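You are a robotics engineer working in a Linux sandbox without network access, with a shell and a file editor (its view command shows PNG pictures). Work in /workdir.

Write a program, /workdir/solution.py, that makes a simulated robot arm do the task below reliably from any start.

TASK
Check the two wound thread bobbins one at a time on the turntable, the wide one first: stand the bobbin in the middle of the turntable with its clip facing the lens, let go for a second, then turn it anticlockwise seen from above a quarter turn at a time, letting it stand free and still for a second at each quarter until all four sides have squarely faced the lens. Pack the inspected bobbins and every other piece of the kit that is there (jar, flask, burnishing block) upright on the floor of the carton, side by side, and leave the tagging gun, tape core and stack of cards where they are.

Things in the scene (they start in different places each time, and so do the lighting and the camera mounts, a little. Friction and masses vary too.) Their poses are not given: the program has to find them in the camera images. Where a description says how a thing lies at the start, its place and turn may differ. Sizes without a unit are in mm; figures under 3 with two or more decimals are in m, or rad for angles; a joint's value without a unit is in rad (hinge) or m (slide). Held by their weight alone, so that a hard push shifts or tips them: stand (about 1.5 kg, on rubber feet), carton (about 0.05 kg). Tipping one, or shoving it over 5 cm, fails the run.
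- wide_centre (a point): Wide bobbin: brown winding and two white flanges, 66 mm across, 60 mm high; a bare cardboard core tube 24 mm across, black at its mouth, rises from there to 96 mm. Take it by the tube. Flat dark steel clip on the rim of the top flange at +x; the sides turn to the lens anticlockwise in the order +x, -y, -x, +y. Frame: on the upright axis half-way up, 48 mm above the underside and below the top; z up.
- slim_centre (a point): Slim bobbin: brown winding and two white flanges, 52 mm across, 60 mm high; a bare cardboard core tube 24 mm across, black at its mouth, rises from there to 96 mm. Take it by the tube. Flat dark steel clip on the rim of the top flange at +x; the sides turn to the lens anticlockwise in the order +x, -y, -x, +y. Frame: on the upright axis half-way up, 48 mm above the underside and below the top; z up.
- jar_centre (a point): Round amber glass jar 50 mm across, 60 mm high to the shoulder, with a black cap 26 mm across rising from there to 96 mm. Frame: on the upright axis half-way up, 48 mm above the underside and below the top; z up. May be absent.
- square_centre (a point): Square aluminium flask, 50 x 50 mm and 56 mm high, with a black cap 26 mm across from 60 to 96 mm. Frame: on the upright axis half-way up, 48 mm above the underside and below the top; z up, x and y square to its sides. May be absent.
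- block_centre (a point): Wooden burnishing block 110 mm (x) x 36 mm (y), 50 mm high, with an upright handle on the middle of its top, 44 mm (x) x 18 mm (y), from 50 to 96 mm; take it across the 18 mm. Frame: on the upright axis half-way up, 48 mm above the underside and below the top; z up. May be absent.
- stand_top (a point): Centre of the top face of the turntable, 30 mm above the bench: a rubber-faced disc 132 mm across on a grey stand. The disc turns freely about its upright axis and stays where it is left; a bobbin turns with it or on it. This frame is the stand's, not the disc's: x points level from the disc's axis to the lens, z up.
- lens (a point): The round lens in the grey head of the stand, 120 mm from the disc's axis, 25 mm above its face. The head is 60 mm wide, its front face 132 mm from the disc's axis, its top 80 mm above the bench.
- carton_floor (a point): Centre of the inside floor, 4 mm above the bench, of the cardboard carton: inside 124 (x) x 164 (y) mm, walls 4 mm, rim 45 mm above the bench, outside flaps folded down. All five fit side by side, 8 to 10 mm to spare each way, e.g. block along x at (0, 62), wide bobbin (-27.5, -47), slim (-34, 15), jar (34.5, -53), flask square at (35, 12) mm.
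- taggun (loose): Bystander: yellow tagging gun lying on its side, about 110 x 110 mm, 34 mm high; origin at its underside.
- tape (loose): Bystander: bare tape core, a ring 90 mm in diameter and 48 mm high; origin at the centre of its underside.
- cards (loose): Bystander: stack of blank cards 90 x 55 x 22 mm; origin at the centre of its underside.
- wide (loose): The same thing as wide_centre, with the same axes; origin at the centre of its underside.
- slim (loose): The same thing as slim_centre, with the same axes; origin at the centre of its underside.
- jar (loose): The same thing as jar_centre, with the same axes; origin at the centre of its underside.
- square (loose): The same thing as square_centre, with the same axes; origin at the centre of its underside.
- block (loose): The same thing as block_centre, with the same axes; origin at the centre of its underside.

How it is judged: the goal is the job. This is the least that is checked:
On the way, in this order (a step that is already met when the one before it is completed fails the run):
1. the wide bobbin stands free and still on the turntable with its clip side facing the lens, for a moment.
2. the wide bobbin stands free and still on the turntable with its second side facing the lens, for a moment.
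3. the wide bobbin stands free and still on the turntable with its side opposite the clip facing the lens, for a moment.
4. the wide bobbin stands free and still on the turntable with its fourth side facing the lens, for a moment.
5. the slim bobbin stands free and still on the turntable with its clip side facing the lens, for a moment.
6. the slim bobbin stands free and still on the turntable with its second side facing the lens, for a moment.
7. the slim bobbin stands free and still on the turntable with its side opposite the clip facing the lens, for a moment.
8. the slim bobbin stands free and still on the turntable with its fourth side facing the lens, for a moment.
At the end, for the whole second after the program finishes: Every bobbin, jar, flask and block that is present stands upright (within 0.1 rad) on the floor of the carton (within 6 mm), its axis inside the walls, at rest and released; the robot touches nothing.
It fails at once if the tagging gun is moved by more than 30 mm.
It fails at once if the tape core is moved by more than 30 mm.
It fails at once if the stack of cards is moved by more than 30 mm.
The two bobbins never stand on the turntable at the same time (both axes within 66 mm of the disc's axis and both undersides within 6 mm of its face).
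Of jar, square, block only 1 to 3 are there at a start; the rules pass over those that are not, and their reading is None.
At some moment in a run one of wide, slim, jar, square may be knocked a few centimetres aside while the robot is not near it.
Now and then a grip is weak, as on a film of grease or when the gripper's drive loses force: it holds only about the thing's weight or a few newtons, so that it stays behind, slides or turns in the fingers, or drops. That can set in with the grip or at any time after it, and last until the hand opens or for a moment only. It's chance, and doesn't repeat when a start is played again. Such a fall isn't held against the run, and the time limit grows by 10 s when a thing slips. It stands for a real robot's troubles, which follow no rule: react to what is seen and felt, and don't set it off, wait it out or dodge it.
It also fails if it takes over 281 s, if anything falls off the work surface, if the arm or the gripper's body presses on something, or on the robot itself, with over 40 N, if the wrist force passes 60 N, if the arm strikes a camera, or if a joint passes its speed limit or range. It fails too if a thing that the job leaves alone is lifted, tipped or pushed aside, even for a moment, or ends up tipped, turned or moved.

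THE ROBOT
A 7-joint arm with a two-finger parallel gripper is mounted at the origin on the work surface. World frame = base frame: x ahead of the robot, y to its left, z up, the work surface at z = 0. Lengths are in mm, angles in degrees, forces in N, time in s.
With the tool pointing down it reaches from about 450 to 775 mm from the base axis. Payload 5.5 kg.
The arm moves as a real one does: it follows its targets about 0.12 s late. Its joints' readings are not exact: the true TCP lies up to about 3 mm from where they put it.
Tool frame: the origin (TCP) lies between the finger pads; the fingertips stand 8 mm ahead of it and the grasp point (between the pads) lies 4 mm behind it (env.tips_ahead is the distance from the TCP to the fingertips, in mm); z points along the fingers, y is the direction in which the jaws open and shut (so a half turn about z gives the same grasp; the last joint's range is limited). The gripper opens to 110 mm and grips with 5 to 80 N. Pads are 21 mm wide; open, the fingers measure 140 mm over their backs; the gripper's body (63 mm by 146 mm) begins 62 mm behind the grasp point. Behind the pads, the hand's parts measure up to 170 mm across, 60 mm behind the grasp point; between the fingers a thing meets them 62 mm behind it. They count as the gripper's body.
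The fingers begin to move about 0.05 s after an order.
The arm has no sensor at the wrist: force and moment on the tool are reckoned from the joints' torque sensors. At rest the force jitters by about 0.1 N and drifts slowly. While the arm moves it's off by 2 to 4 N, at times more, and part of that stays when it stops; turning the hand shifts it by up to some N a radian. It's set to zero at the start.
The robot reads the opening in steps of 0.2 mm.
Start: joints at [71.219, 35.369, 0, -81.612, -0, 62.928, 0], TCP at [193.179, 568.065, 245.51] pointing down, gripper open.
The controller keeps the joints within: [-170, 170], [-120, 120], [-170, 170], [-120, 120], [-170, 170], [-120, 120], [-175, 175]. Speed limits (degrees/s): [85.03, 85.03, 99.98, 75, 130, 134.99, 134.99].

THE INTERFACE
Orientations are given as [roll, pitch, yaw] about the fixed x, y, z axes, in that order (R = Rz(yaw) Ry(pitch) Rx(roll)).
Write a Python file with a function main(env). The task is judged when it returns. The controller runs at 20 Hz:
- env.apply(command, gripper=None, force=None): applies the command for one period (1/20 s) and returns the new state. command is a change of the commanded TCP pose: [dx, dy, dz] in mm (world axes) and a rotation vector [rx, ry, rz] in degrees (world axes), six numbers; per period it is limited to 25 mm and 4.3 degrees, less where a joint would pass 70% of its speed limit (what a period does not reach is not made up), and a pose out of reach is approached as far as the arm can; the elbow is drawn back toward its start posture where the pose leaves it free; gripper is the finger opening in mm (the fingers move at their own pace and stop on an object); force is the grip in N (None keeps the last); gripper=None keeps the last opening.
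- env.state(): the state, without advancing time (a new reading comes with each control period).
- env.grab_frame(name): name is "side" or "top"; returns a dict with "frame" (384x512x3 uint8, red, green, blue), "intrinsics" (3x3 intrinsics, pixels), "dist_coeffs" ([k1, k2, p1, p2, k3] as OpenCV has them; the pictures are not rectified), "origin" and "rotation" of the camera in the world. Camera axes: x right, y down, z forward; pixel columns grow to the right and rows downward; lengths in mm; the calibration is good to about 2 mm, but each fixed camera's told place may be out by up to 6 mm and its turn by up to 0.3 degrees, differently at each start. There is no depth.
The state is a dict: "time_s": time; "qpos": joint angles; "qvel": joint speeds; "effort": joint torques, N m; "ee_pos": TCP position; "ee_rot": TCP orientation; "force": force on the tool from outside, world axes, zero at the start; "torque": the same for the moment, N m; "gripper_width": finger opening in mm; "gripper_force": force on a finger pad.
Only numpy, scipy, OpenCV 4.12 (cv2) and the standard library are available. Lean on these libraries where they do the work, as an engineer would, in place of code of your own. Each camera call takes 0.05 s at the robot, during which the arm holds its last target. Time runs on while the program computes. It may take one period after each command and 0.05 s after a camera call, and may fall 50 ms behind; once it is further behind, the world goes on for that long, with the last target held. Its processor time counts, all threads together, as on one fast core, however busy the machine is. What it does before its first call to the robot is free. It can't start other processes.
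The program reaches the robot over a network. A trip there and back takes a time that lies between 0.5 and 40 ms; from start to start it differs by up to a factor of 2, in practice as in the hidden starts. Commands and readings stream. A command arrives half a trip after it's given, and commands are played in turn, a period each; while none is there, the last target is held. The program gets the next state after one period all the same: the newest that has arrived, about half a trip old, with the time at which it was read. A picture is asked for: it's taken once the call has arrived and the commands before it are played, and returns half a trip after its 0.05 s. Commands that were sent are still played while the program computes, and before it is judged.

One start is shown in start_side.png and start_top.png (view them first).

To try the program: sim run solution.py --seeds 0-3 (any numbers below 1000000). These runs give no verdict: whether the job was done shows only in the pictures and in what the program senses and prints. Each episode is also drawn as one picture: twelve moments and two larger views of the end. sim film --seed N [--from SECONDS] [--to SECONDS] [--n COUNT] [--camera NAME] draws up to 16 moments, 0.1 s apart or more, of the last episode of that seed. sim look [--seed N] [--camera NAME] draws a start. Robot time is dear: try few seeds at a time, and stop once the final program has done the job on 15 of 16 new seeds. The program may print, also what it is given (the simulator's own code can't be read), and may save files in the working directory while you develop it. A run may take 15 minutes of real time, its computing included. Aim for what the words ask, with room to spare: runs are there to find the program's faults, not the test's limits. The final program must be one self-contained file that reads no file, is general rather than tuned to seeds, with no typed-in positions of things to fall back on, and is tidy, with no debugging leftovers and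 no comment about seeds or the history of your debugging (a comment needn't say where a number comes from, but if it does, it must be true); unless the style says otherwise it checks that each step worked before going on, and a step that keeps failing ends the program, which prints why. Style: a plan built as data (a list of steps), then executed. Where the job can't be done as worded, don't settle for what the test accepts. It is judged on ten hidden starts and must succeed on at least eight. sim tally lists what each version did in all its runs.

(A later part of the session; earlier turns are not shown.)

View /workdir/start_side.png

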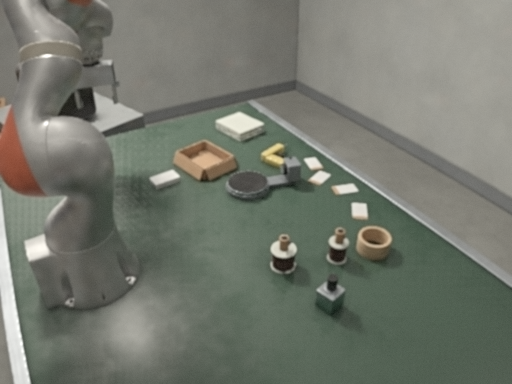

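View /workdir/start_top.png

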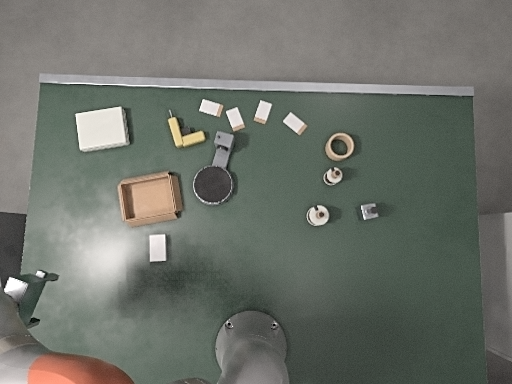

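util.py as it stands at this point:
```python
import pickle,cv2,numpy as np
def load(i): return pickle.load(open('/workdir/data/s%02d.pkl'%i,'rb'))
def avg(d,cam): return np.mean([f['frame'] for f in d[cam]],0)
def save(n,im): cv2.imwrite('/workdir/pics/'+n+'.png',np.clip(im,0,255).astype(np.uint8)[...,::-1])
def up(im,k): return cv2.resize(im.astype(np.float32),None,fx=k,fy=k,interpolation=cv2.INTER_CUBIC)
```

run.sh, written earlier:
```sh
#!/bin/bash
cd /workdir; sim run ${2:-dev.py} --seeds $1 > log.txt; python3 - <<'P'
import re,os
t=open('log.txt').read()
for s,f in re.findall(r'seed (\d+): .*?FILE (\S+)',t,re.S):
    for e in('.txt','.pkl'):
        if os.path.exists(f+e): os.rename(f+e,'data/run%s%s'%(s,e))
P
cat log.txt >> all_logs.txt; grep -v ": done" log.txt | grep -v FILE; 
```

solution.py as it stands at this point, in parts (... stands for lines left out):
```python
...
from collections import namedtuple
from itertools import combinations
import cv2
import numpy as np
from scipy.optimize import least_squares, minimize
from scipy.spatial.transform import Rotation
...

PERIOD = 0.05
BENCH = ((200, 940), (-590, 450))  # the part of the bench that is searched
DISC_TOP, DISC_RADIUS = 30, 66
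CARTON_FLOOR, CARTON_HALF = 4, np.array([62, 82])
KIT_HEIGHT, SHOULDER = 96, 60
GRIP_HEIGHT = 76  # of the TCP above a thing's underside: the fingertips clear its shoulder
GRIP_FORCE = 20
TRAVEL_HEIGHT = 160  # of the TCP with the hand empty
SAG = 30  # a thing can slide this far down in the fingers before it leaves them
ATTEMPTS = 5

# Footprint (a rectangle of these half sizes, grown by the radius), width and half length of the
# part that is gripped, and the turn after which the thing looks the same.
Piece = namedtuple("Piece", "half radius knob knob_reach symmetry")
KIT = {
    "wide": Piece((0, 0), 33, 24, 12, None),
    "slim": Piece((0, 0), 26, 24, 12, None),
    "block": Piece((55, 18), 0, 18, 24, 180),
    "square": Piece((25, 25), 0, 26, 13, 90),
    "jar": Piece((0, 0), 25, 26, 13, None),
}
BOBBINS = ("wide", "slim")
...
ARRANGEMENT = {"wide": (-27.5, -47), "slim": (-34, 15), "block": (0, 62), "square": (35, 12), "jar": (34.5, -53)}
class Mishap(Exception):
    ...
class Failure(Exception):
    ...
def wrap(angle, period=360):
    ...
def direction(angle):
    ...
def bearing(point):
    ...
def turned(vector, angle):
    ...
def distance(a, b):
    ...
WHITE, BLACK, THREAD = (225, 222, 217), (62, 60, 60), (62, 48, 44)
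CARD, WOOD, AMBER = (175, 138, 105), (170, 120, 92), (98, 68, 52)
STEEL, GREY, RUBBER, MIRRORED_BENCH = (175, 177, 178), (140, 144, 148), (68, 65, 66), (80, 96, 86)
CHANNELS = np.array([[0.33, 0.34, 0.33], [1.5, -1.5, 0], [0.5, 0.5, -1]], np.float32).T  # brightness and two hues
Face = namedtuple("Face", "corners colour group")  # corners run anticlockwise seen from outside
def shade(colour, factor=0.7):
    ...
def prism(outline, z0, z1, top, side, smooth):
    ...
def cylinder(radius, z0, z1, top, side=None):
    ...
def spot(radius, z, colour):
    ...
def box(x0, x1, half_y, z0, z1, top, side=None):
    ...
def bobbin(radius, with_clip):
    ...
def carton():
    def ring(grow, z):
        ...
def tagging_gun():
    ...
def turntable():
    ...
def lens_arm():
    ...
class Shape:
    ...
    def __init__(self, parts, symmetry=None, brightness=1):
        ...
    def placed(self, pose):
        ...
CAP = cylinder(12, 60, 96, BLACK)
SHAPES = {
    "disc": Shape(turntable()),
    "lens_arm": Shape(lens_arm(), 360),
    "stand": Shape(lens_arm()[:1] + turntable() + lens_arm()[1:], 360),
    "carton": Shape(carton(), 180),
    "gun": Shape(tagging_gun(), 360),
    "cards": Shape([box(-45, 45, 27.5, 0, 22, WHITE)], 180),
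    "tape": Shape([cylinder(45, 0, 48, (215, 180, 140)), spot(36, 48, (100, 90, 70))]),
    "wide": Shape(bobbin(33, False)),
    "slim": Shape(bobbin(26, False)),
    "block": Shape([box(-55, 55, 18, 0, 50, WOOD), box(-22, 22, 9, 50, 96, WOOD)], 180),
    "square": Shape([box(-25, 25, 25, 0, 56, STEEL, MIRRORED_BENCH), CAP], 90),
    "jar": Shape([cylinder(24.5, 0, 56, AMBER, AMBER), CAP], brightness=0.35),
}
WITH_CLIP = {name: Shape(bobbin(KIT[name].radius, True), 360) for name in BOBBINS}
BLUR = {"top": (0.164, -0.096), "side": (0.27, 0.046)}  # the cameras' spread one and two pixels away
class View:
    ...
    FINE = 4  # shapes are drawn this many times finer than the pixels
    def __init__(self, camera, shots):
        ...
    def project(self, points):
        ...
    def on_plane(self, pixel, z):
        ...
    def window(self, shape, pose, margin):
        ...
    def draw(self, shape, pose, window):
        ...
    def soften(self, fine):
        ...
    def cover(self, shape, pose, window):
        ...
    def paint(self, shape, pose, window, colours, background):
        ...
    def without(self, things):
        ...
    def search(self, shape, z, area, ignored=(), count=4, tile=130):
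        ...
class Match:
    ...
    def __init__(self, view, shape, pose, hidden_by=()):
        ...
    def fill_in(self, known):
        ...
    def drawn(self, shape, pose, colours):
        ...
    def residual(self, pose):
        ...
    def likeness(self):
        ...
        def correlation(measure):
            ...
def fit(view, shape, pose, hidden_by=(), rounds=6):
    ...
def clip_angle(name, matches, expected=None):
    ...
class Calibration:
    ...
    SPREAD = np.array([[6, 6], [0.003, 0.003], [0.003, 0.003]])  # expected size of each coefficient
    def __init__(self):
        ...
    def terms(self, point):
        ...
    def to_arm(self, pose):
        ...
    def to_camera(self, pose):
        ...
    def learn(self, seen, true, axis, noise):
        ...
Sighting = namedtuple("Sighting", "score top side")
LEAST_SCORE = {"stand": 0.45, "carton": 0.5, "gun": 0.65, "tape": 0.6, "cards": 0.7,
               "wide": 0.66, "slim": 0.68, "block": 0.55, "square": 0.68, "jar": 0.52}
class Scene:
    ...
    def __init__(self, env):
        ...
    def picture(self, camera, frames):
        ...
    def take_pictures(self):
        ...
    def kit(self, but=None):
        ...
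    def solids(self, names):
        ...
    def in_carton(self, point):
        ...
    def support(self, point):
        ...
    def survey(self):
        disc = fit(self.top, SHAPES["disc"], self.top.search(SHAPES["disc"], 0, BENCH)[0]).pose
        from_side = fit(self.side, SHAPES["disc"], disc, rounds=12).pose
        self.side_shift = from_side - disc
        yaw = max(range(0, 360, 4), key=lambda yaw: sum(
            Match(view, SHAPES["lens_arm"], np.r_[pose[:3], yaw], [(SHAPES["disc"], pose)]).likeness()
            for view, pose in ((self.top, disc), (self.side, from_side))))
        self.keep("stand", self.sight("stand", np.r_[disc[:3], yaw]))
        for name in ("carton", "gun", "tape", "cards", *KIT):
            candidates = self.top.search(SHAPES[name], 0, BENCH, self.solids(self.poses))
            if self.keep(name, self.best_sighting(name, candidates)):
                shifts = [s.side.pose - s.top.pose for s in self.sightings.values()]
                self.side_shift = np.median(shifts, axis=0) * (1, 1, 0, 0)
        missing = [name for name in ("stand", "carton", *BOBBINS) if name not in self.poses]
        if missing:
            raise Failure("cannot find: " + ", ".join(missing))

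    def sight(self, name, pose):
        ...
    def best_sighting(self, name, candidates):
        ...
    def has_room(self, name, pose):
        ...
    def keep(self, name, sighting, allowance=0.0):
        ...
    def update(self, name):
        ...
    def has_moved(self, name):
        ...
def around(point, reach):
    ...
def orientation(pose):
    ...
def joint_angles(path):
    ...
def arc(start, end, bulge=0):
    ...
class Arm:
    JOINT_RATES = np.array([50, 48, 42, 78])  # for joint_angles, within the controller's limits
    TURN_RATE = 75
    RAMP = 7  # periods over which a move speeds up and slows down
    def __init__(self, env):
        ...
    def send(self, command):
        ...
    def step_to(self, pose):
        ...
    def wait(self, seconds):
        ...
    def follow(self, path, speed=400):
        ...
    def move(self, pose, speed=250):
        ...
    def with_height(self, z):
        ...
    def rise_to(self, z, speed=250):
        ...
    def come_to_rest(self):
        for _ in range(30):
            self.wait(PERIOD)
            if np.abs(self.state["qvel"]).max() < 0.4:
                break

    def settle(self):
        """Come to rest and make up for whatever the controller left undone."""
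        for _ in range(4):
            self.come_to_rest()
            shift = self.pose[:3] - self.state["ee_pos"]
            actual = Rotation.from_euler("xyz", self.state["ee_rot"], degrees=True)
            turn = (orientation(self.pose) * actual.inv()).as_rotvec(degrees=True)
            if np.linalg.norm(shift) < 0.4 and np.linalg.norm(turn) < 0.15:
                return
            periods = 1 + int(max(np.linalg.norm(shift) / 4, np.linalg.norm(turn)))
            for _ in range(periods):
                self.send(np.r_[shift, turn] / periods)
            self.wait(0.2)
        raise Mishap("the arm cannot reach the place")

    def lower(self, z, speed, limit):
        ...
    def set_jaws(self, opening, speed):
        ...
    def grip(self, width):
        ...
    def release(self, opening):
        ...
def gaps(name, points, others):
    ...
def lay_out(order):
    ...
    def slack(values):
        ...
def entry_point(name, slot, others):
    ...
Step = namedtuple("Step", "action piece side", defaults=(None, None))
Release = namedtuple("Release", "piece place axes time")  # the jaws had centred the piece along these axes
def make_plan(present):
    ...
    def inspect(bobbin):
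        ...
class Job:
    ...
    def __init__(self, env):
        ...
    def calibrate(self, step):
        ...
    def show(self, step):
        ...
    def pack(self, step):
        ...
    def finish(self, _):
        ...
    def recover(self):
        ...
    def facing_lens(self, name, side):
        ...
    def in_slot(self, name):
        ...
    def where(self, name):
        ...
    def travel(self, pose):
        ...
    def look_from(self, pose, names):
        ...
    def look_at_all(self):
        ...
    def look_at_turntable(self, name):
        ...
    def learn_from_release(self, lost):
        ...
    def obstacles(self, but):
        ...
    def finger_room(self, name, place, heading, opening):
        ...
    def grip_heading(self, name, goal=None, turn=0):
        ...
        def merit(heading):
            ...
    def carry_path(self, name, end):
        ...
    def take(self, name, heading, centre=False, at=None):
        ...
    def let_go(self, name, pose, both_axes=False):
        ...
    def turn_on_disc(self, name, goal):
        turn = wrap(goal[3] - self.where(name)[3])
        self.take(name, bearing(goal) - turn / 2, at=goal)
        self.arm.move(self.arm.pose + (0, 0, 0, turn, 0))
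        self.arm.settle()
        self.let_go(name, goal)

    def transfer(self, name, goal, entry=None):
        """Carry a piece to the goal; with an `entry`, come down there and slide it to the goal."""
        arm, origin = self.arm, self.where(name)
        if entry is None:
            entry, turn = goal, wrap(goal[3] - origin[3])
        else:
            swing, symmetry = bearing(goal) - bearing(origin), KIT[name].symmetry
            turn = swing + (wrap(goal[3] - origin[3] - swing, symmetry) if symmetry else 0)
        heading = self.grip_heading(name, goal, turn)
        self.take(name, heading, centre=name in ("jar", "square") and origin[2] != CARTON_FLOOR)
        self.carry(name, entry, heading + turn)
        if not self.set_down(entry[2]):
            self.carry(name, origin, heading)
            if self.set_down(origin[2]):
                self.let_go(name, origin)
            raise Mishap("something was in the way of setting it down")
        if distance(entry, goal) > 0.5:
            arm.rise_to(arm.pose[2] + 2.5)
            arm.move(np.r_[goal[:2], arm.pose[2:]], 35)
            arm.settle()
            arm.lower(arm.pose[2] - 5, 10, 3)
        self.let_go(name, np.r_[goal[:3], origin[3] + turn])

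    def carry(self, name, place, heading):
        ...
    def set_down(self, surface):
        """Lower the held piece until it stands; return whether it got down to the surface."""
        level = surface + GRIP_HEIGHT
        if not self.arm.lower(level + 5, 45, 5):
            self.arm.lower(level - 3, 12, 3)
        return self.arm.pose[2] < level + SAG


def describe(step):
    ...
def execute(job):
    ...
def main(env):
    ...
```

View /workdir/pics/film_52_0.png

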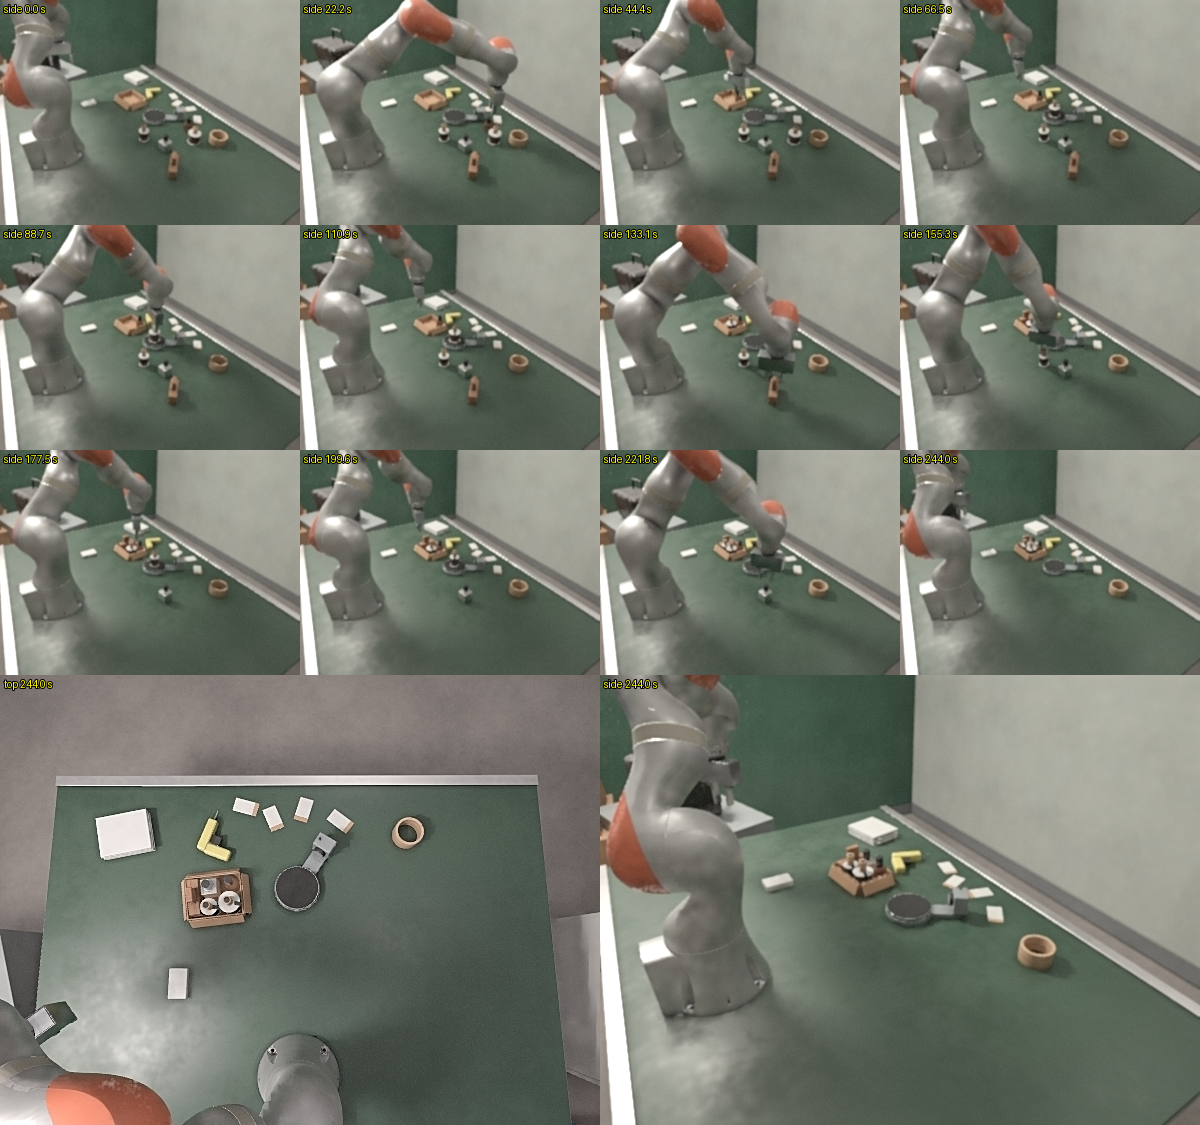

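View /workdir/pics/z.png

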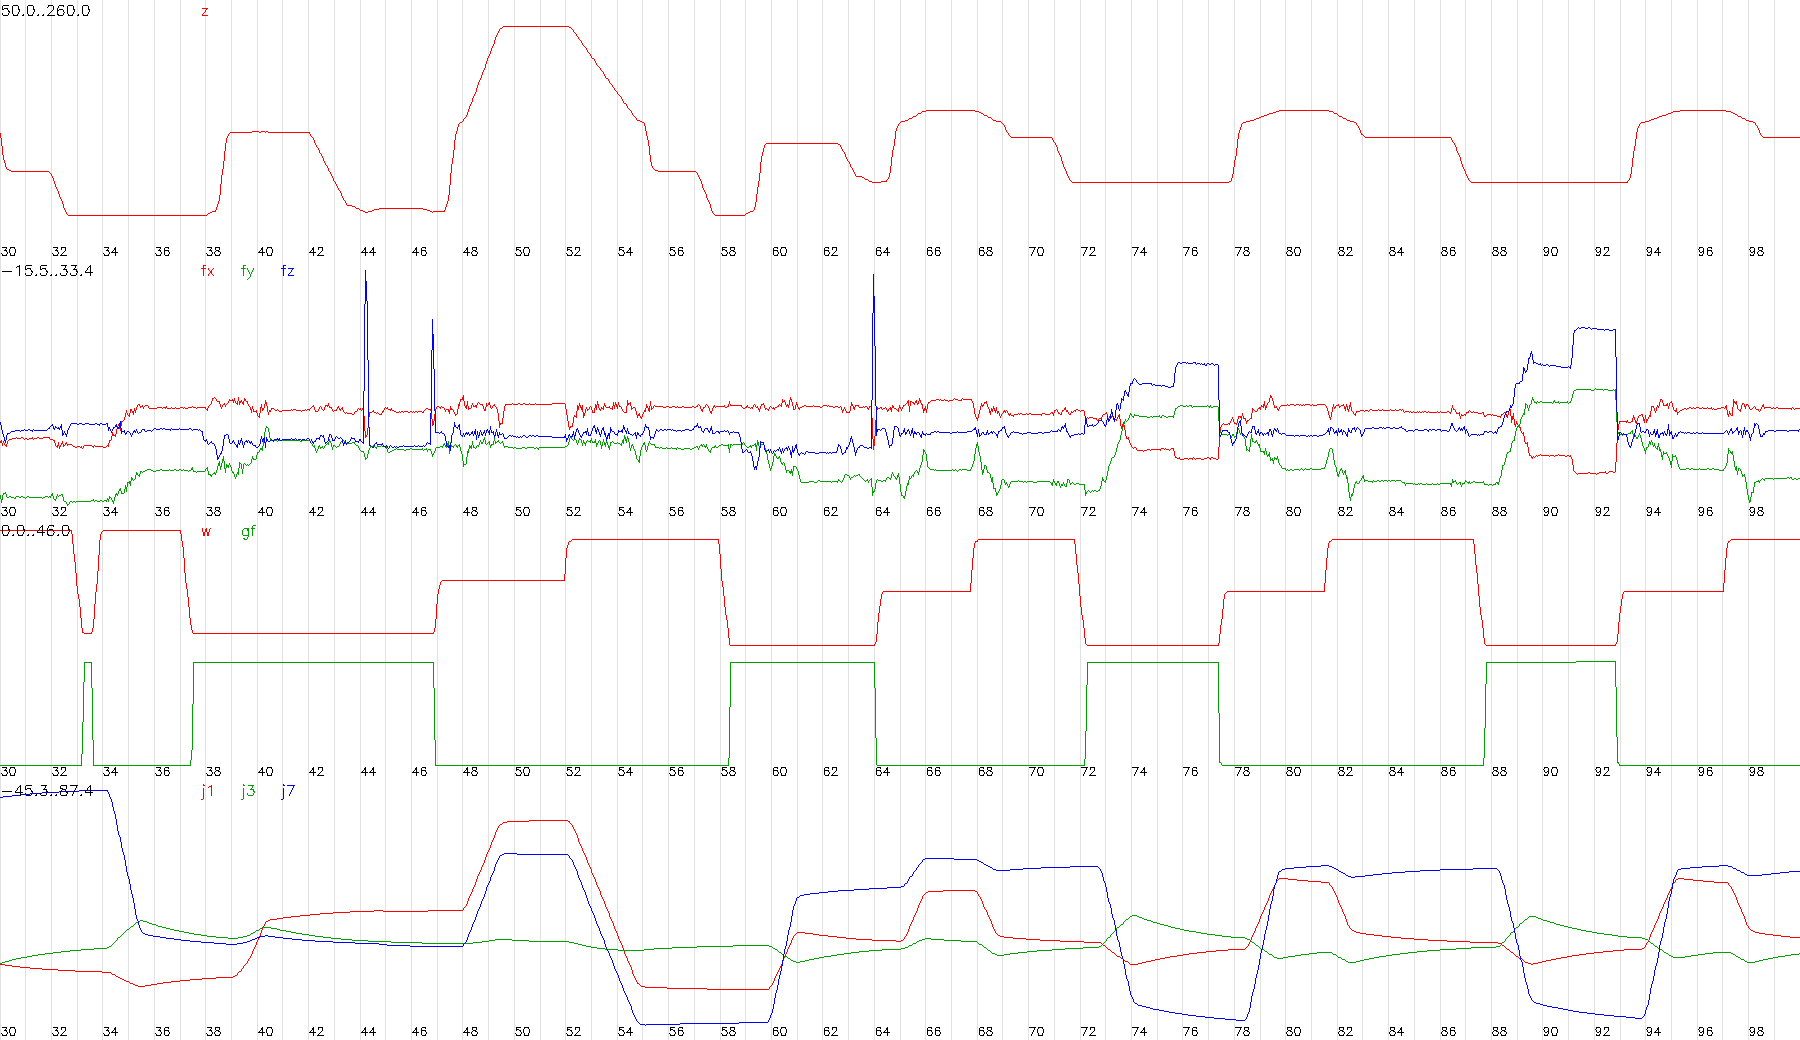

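```bash
cd /workdir; python3 - <<'E'
s=open('solution.py').read()
s=s.replace('''        for _ in range(30):
            self.wait(PERIOD)
            if np.abs(self.state["qvel"]).max() < 0.4:
                break
''','''        """Wait until the hand is still; the elbow may go on drifting."""
        self.wait(3 * PERIOD)
        for _ in range(20):
            before = self.state
            self.wait(PERIOD)
            turn = wrap(self.state["ee_rot"] - before["ee_rot"])
            if self.state["time_s"] > before["time_s"] and np.abs(turn).max() < 0.05 \\
                    and np.linalg.norm(self.state["ee_pos"] - before["ee_pos"]) < 0.1:
                break
''')
s=s.replace("if np.linalg.norm(shift) < 0.4 and np.linalg.norm(turn) < 0.15:","if np.linalg.norm(shift) < 0.5 and np.linalg.norm(turn) < 0.2:")
s=s.replace('''        self.arm.move(self.arm.pose + (0, 0, 0, turn, 0))
        self.arm.settle()
        self.let_go(name, goal)
''','''        self.arm.move(self.arm.pose + (0, 0, 1.5, 0, 0))  # eased, so as not to drag at the stand
        self.arm.move(self.arm.pose + (0, 0, 0, turn, 0))
        self.arm.come_to_rest()
        self.arm.lower(self.arm.pose[2] - 1.4, 7, 3)
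        self.let_go(name, goal)
''')
s=s.replace("GRIP_FORCE = 20","GRIP_FORCE = 16")
s=s.replace('''        if not self.arm.lower(level + 5, 45, 5):
            self.arm.lower(level - 3, 12, 3)
''','''        if not self.arm.lower(level + 3, 32, 5):
            self.arm.lower(level - 3, 8, 3)
''').replace("arm.lower(arm.pose[2] - 5, 10, 3)","arm.lower(arm.pose[2] - 4, 8, 3)")
s=s.replace('''        yaw = max(range(0, 360, 4), key=lambda yaw: sum(
            Match(view, SHAPES["lens_arm"], np.r_[pose[:3], yaw], [(SHAPES["disc"], pose)]).likeness()
            for view, pose in ((self.top, disc), (self.side, from_side))))
        self.keep("stand", self.sight("stand", np.r_[disc[:3], yaw]))
''','''        poses = [np.r_[disc[:3], yaw] for yaw in range(0, 360, 3)]
        poses.sort(key=lambda pose: -Match(self.top, SHAPES["lens_arm"], pose, [(SHAPES["disc"], disc)]).likeness())
        self.keep("stand", self.best_sighting("stand", poses[:4]))
''').replace('''        from_side = fit(self.side, SHAPES["disc"], disc, rounds=12).pose
        self.side_shift = from_side - disc
''','''        self.side_shift = np.zeros(4)  # by which the side camera disagrees with the top one
''')
open('solution.py','w').write(s)
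E
cat > t11.py <<'E'
from util import *; from solution import *; import sys
class E:
    def __init__(s,d): s.d=d; s.k=0
    def grab_frame(s,c): s.k+=1; return s.d[c][s.k%4]
for i in range(int(sys.argv[1]),int(sys.argv[2])):
    sc=Scene(E(load(i))); s=sc.sightings['stand']; c=sc.sightings['carton']
    d=fit(sc.top,SHAPES['disc'],s.top.pose).pose; s2=fit(sc.side,SHAPES['stand'],s.side.pose,rounds=10); t2=fit(sc.top,SHAPES['stand'],s.top.pose+(0,0,0,2),rounds=10); c2=fit(sc.top,SHAPES['carton'],c.top.pose+(2,-2,0,1),rounds=10)
    print(i,'yaw %.1f refit %.1f side %.1f  disc d %.1f score %.2f | carton refit %s'%(wrap(s.top.pose[3]),wrap(t2.pose[3]-s.top.pose[3]),wrap(s2.pose[3]-s.top.pose[3]),distance(d,s.top.pose),s.score,(c2.pose-c.top.pose).round(1)),''.join(n[:2] for n in sc.kit()))
E
export OMP_NUM_THREADS=1 OPENBLAS_NUM_THREADS=1; for k in 0 12 24 36; do python3 t11.py $k $((k+12)) > o$k.txt & done; wait; cat o0.txt o12.txt o24.txt o36.txt
```

```bash
cd /workdir; ./run.sh 1-4; grep -h "finish" data/run[1-4].txt
```

```text
0 yaw -33.6 refit -0.1 side -0.1  disc d 0.1 score 0.78 | carton refit [-0.1  0.   0.  -0.2] wislblsqja
1 yaw 31.1 refit 0.0 side 0.6  disc d 0.2 score 0.77 | carton refit [ 0.1 -0.   0.   0. ] wislblja
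2 yaw -27.9 refit -0.1 side -1.2  disc d 0.2 score 0.82 | carton refit [ 0. -0.  0. -0.] wislblsqja
3 yaw 6.2 refit 0.0 side -0.7  disc d 0.3 score 0.79 | carton refit [-0.8  0.3  0.  -0.1] wislsq
4 yaw -29.7 refit 0.1 side -0.7  disc d 0.3 score 0.83 | carton refit [0.1 0.2 0.  0. ] wislsqja
5 yaw -14.8 refit 0.1 side 1.2  disc d 0.0 score 0.79 | carton refit [ 0.4 -0.2  0.   0.3] wislsq
6 yaw -8.6 refit 0.0 side -0.6  disc d 0.1 score 0.75 | carton refit [-0.3 -0.   0.   0.3] wislblsqja
7 yaw -18.8 refit -0.0 side 0.7  disc d 0.2 score 0.75 | carton refit [0. 0. 0. 0.] wislblsqja
8 yaw 19.9 refit 0.0 side -1.4  disc d 0.1 score 0.82 | carton refit [5.3 1.8 0.  4.1] wislja
9 yaw 18.9 refit 0.0 side 0.3  disc d 0.3 score 0.78 | carton refit [ 0. -0.  0. -0.] wislsq
10 yaw 72.0 refit -0.0 side 3.9  disc d 0.0 score 0.77 | carton refit [-1.8  1.5  0.  -0.9] wislblsq
11 yaw -32.7 refit 0.0 side -1.9  disc d 0.3 score 0.80 | carton refit [-0.1  0.   0.   0. ] wislblsqja
12 yaw -22.7 refit 0.0 side 1.7  disc d 0.4 score 0.81 | carton refit [ 0.  0.  0. -0.] wislsqja
13 yaw -16.4 refit 0.0 side 0.0  disc d 0.1 score 0.81 | carton refit [ 0.1 -0.   0.   0. ] wislblja
14 yaw 24.7 refit -0.1 side 1.3  disc d 0.4 score 0.71 | carton refit [-2.5 -0.1  0.  -1.4] wislja
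15 yaw -31.7 refit -0.3 side -0.8  disc d 0.5 score 0.73 | carton refit [-6.   1.4  0.   3.1] wislsqja
16 yaw -11.0 refit 0.2 side 1.1  disc d 0.1 score 0.82 | carton refit [0.  0.1 0.  0. ] wislblja
17 yaw -9.1 refit 0.0 side 0.7  disc d 0.1 score 0.80 | carton refit [ 1.  -1.7  0.   0.8] wislbl
18 yaw -29.5 refit 0.1 side 0.9  disc d 0.3 score 0.73 | carton refit [ 0.  -0.1  0.   0. ] wislbl
19 yaw -30.6 refit -0.0 side -0.4  disc d 0.2 score 0.85 | carton refit [ 0.1 -0.5  0.  -0. ] wislblja
20 yaw 1.2 refit -0.0 side -0.1  disc d 0.2 score 0.83 | carton refit [ 0. -0.  0.  0.] wislblsqja
21 yaw -28.1 refit 0.0 side 0.1  disc d 0.6 score 0.70 | carton refit [ 0. -0.  0. -0.] wislsqja
22 yaw 10.5 refit -0.1 side 0.1  disc d 0.5 score 0.73 | carton refit [0.1 0.  0.  0. ] wislblsqja
23 yaw -27.1 refit -0.2 side -0.2  disc d 0.6 score 0.78 | carton refit [0.  0.1 0.  0. ] wislblsqja
24 yaw 0.5 refit -0.0 side -1.2  disc d 0.3 score 0.80 | carton refit [-0.1 -1.   0.   0.1] wislblsqja
25 yaw -9.1 refit -0.1 side -0.7  disc d 0.3 score 0.73 | carton refit [0. 0. 0. 0.] wislsqja
26 yaw 14.4 refit 0.0 side -0.2  disc d 0.3 score 0.79 | carton refit [-0. -0.  0.  0.] wislsq
27 yaw -12.1 refit -0.1 side -0.6  disc d 0.8 score 0.75 | carton refit [-0.1  0.1  0.  -0. ] wislblsqja
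28 yaw -32.2 refit 0.2 side -1.3  disc d 0.5 score 0.77 | carton refit [-0. -0.  0.  0.] wislblsqja
29 yaw -15.9 refit -0.0 side -1.6  disc d 0.4 score 0.78 | carton refit [-0.1 -0.2  0.   0. ] wislblsqja
30 yaw 6.2 refit 0.0 side 0.8  disc d 0.2 score 0.82 | carton refit [-0. -0.  0.  0.] wislblsqja
31 yaw -2.0 refit 0.3 side -1.8  disc d 0.1 score 0.82 | carton refit [-0.1  0.1  0.   0.2] wislblsqja
32 yaw -11.9 refit 0.0 side -0.6  disc d 0.2 score 0.82 | carton refit [ 0.7 -0.6  0.  -0.8] wislja
33 yaw -16.9 refit -0.2 side 1.3  disc d 0.5 score 0.75 | carton refit [ 0. -0.  0.  0.] wislblja
34 yaw 9.5 refit 0.1 side 0.2  disc d 0.1 score 0.82 | carton refit [ 0. -0.  0.  0.] wislblsq
35 yaw 30.9 refit 0.0 side -1.1  disc d 0.4 score 0.81 | carton refit [ 0.1 -0.1  0.  -0. ] wislsq
36 yaw -6.7 refit 0.0 side -0.8  disc d 0.8 score 0.75 | carton refit [ 0.  0.  0. -0.] wislblsqja
37 yaw 14.2 refit 0.1 side 1.2  disc d 0.1 score 0.82 | carton refit [ 0.2 -0.   0.   0.1] wislja
38 yaw 8.8 refit -0.0 side 0.6  disc d 0.4 score 0.78 | carton refit [ 0. -0.  0. -0.] wislblsq
39 yaw -13.8 refit -0.0 side -7.2  disc d 0.1 score 0.73 | carton refit [-1.5  0.3  0.   0.6] wislblsqja
40 yaw -30.5 refit 0.0 side 0.6  disc d 0.7 score 0.78 | carton refit [-0.4 -1.2  0.  -0.7] wislblsqja
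41 yaw 22.1 refit -0.1 side -0.6  disc d 0.3 score 0.79 | carton refit [ 0. -0.  0.  0.] wislblsqja
42 yaw 13.3 refit 0.1 side 0.4  disc d 0.5 score 0.76 | carton refit [-0.  0.  0.  0.] wislblsqja
43 yaw 23.9 refit 0.0 side -1.5  disc d 0.2 score 0.81 | carton refit [ 0.2  0.1  0.  -0. ] wislsqja
44 yaw 32.2 refit 0.2 side -0.3  disc d 0.6 score 0.76 | carton refit [1.8 0.5 0.  1.8] wislblsqja
45 yaw 21.7 refit 0.0 side -1.5  disc d 0.1 score 0.77 | carton refit [-0.6  0.9  0.  -1.5] wislbl
46 yaw 8.2 refit 0.0 side 0.2  disc d 0.6 score 0.74 | carton refit [ 0.  -0.   0.  -0.1] wislsqja
47 yaw -27.0 refit 0.2 side -0.9  disc d 0.4 score 0.76 | carton refit [-0.  0.  0.  0.] wislsq
```

```text
seed 1: ran (183.07 s, 11.87 s of it while the program computed)
  peaks (forces smoothed over 0.04 s; joint_speed as a share of its limit): {'wrist_N': 23.17, 'joint_speed': 0.56}
  printed:
    129.2 s  show slim, side 1: the cameras do not show it done
seed 2: ran (196.57 s, 12.64 s of it while the program computed)
  peaks (forces smoothed over 0.04 s; joint_speed as a share of its limit): {'wrist_N': 30.31, 'joint_speed': 0.58}
  printed:
seed 3: ran (169.27 s, 10.85 s of it while the program computed)
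  peaks (forces smoothed over 0.04 s; joint_speed as a share of its limit): {'wrist_N': 25.76, 'joint_speed': 0.57}
  printed:
     63.8 s  show wide, side 4: the cameras do not show it done
    127.1 s  show slim, side 4: the cameras do not show it done
seed 4: ran (173.86 s, 10.97 s of it while the program computed)
  peaks (forces smoothed over 0.04 s; joint_speed as a share of its limit): {'wrist_N': 26.05, 'joint_speed': 0.55}
  printed:
seed 1 drawn, picture: /workdir/pics/film_56_1.png
seed 2 drawn, picture: /workdir/pics/film_56_2.png
seed 3 drawn, picture: /workdir/pics/film_56_3.png
seed 4 drawn, picture: /workdir/pics/film_56_4.png
4 run
 181.3 ## 181.3 s  finish: done
 194.7 ## 194.7 s  finish: done
 167.4 ## 167.4 s  finish: done
 172.1 ## 172.1 s  finish: done
```

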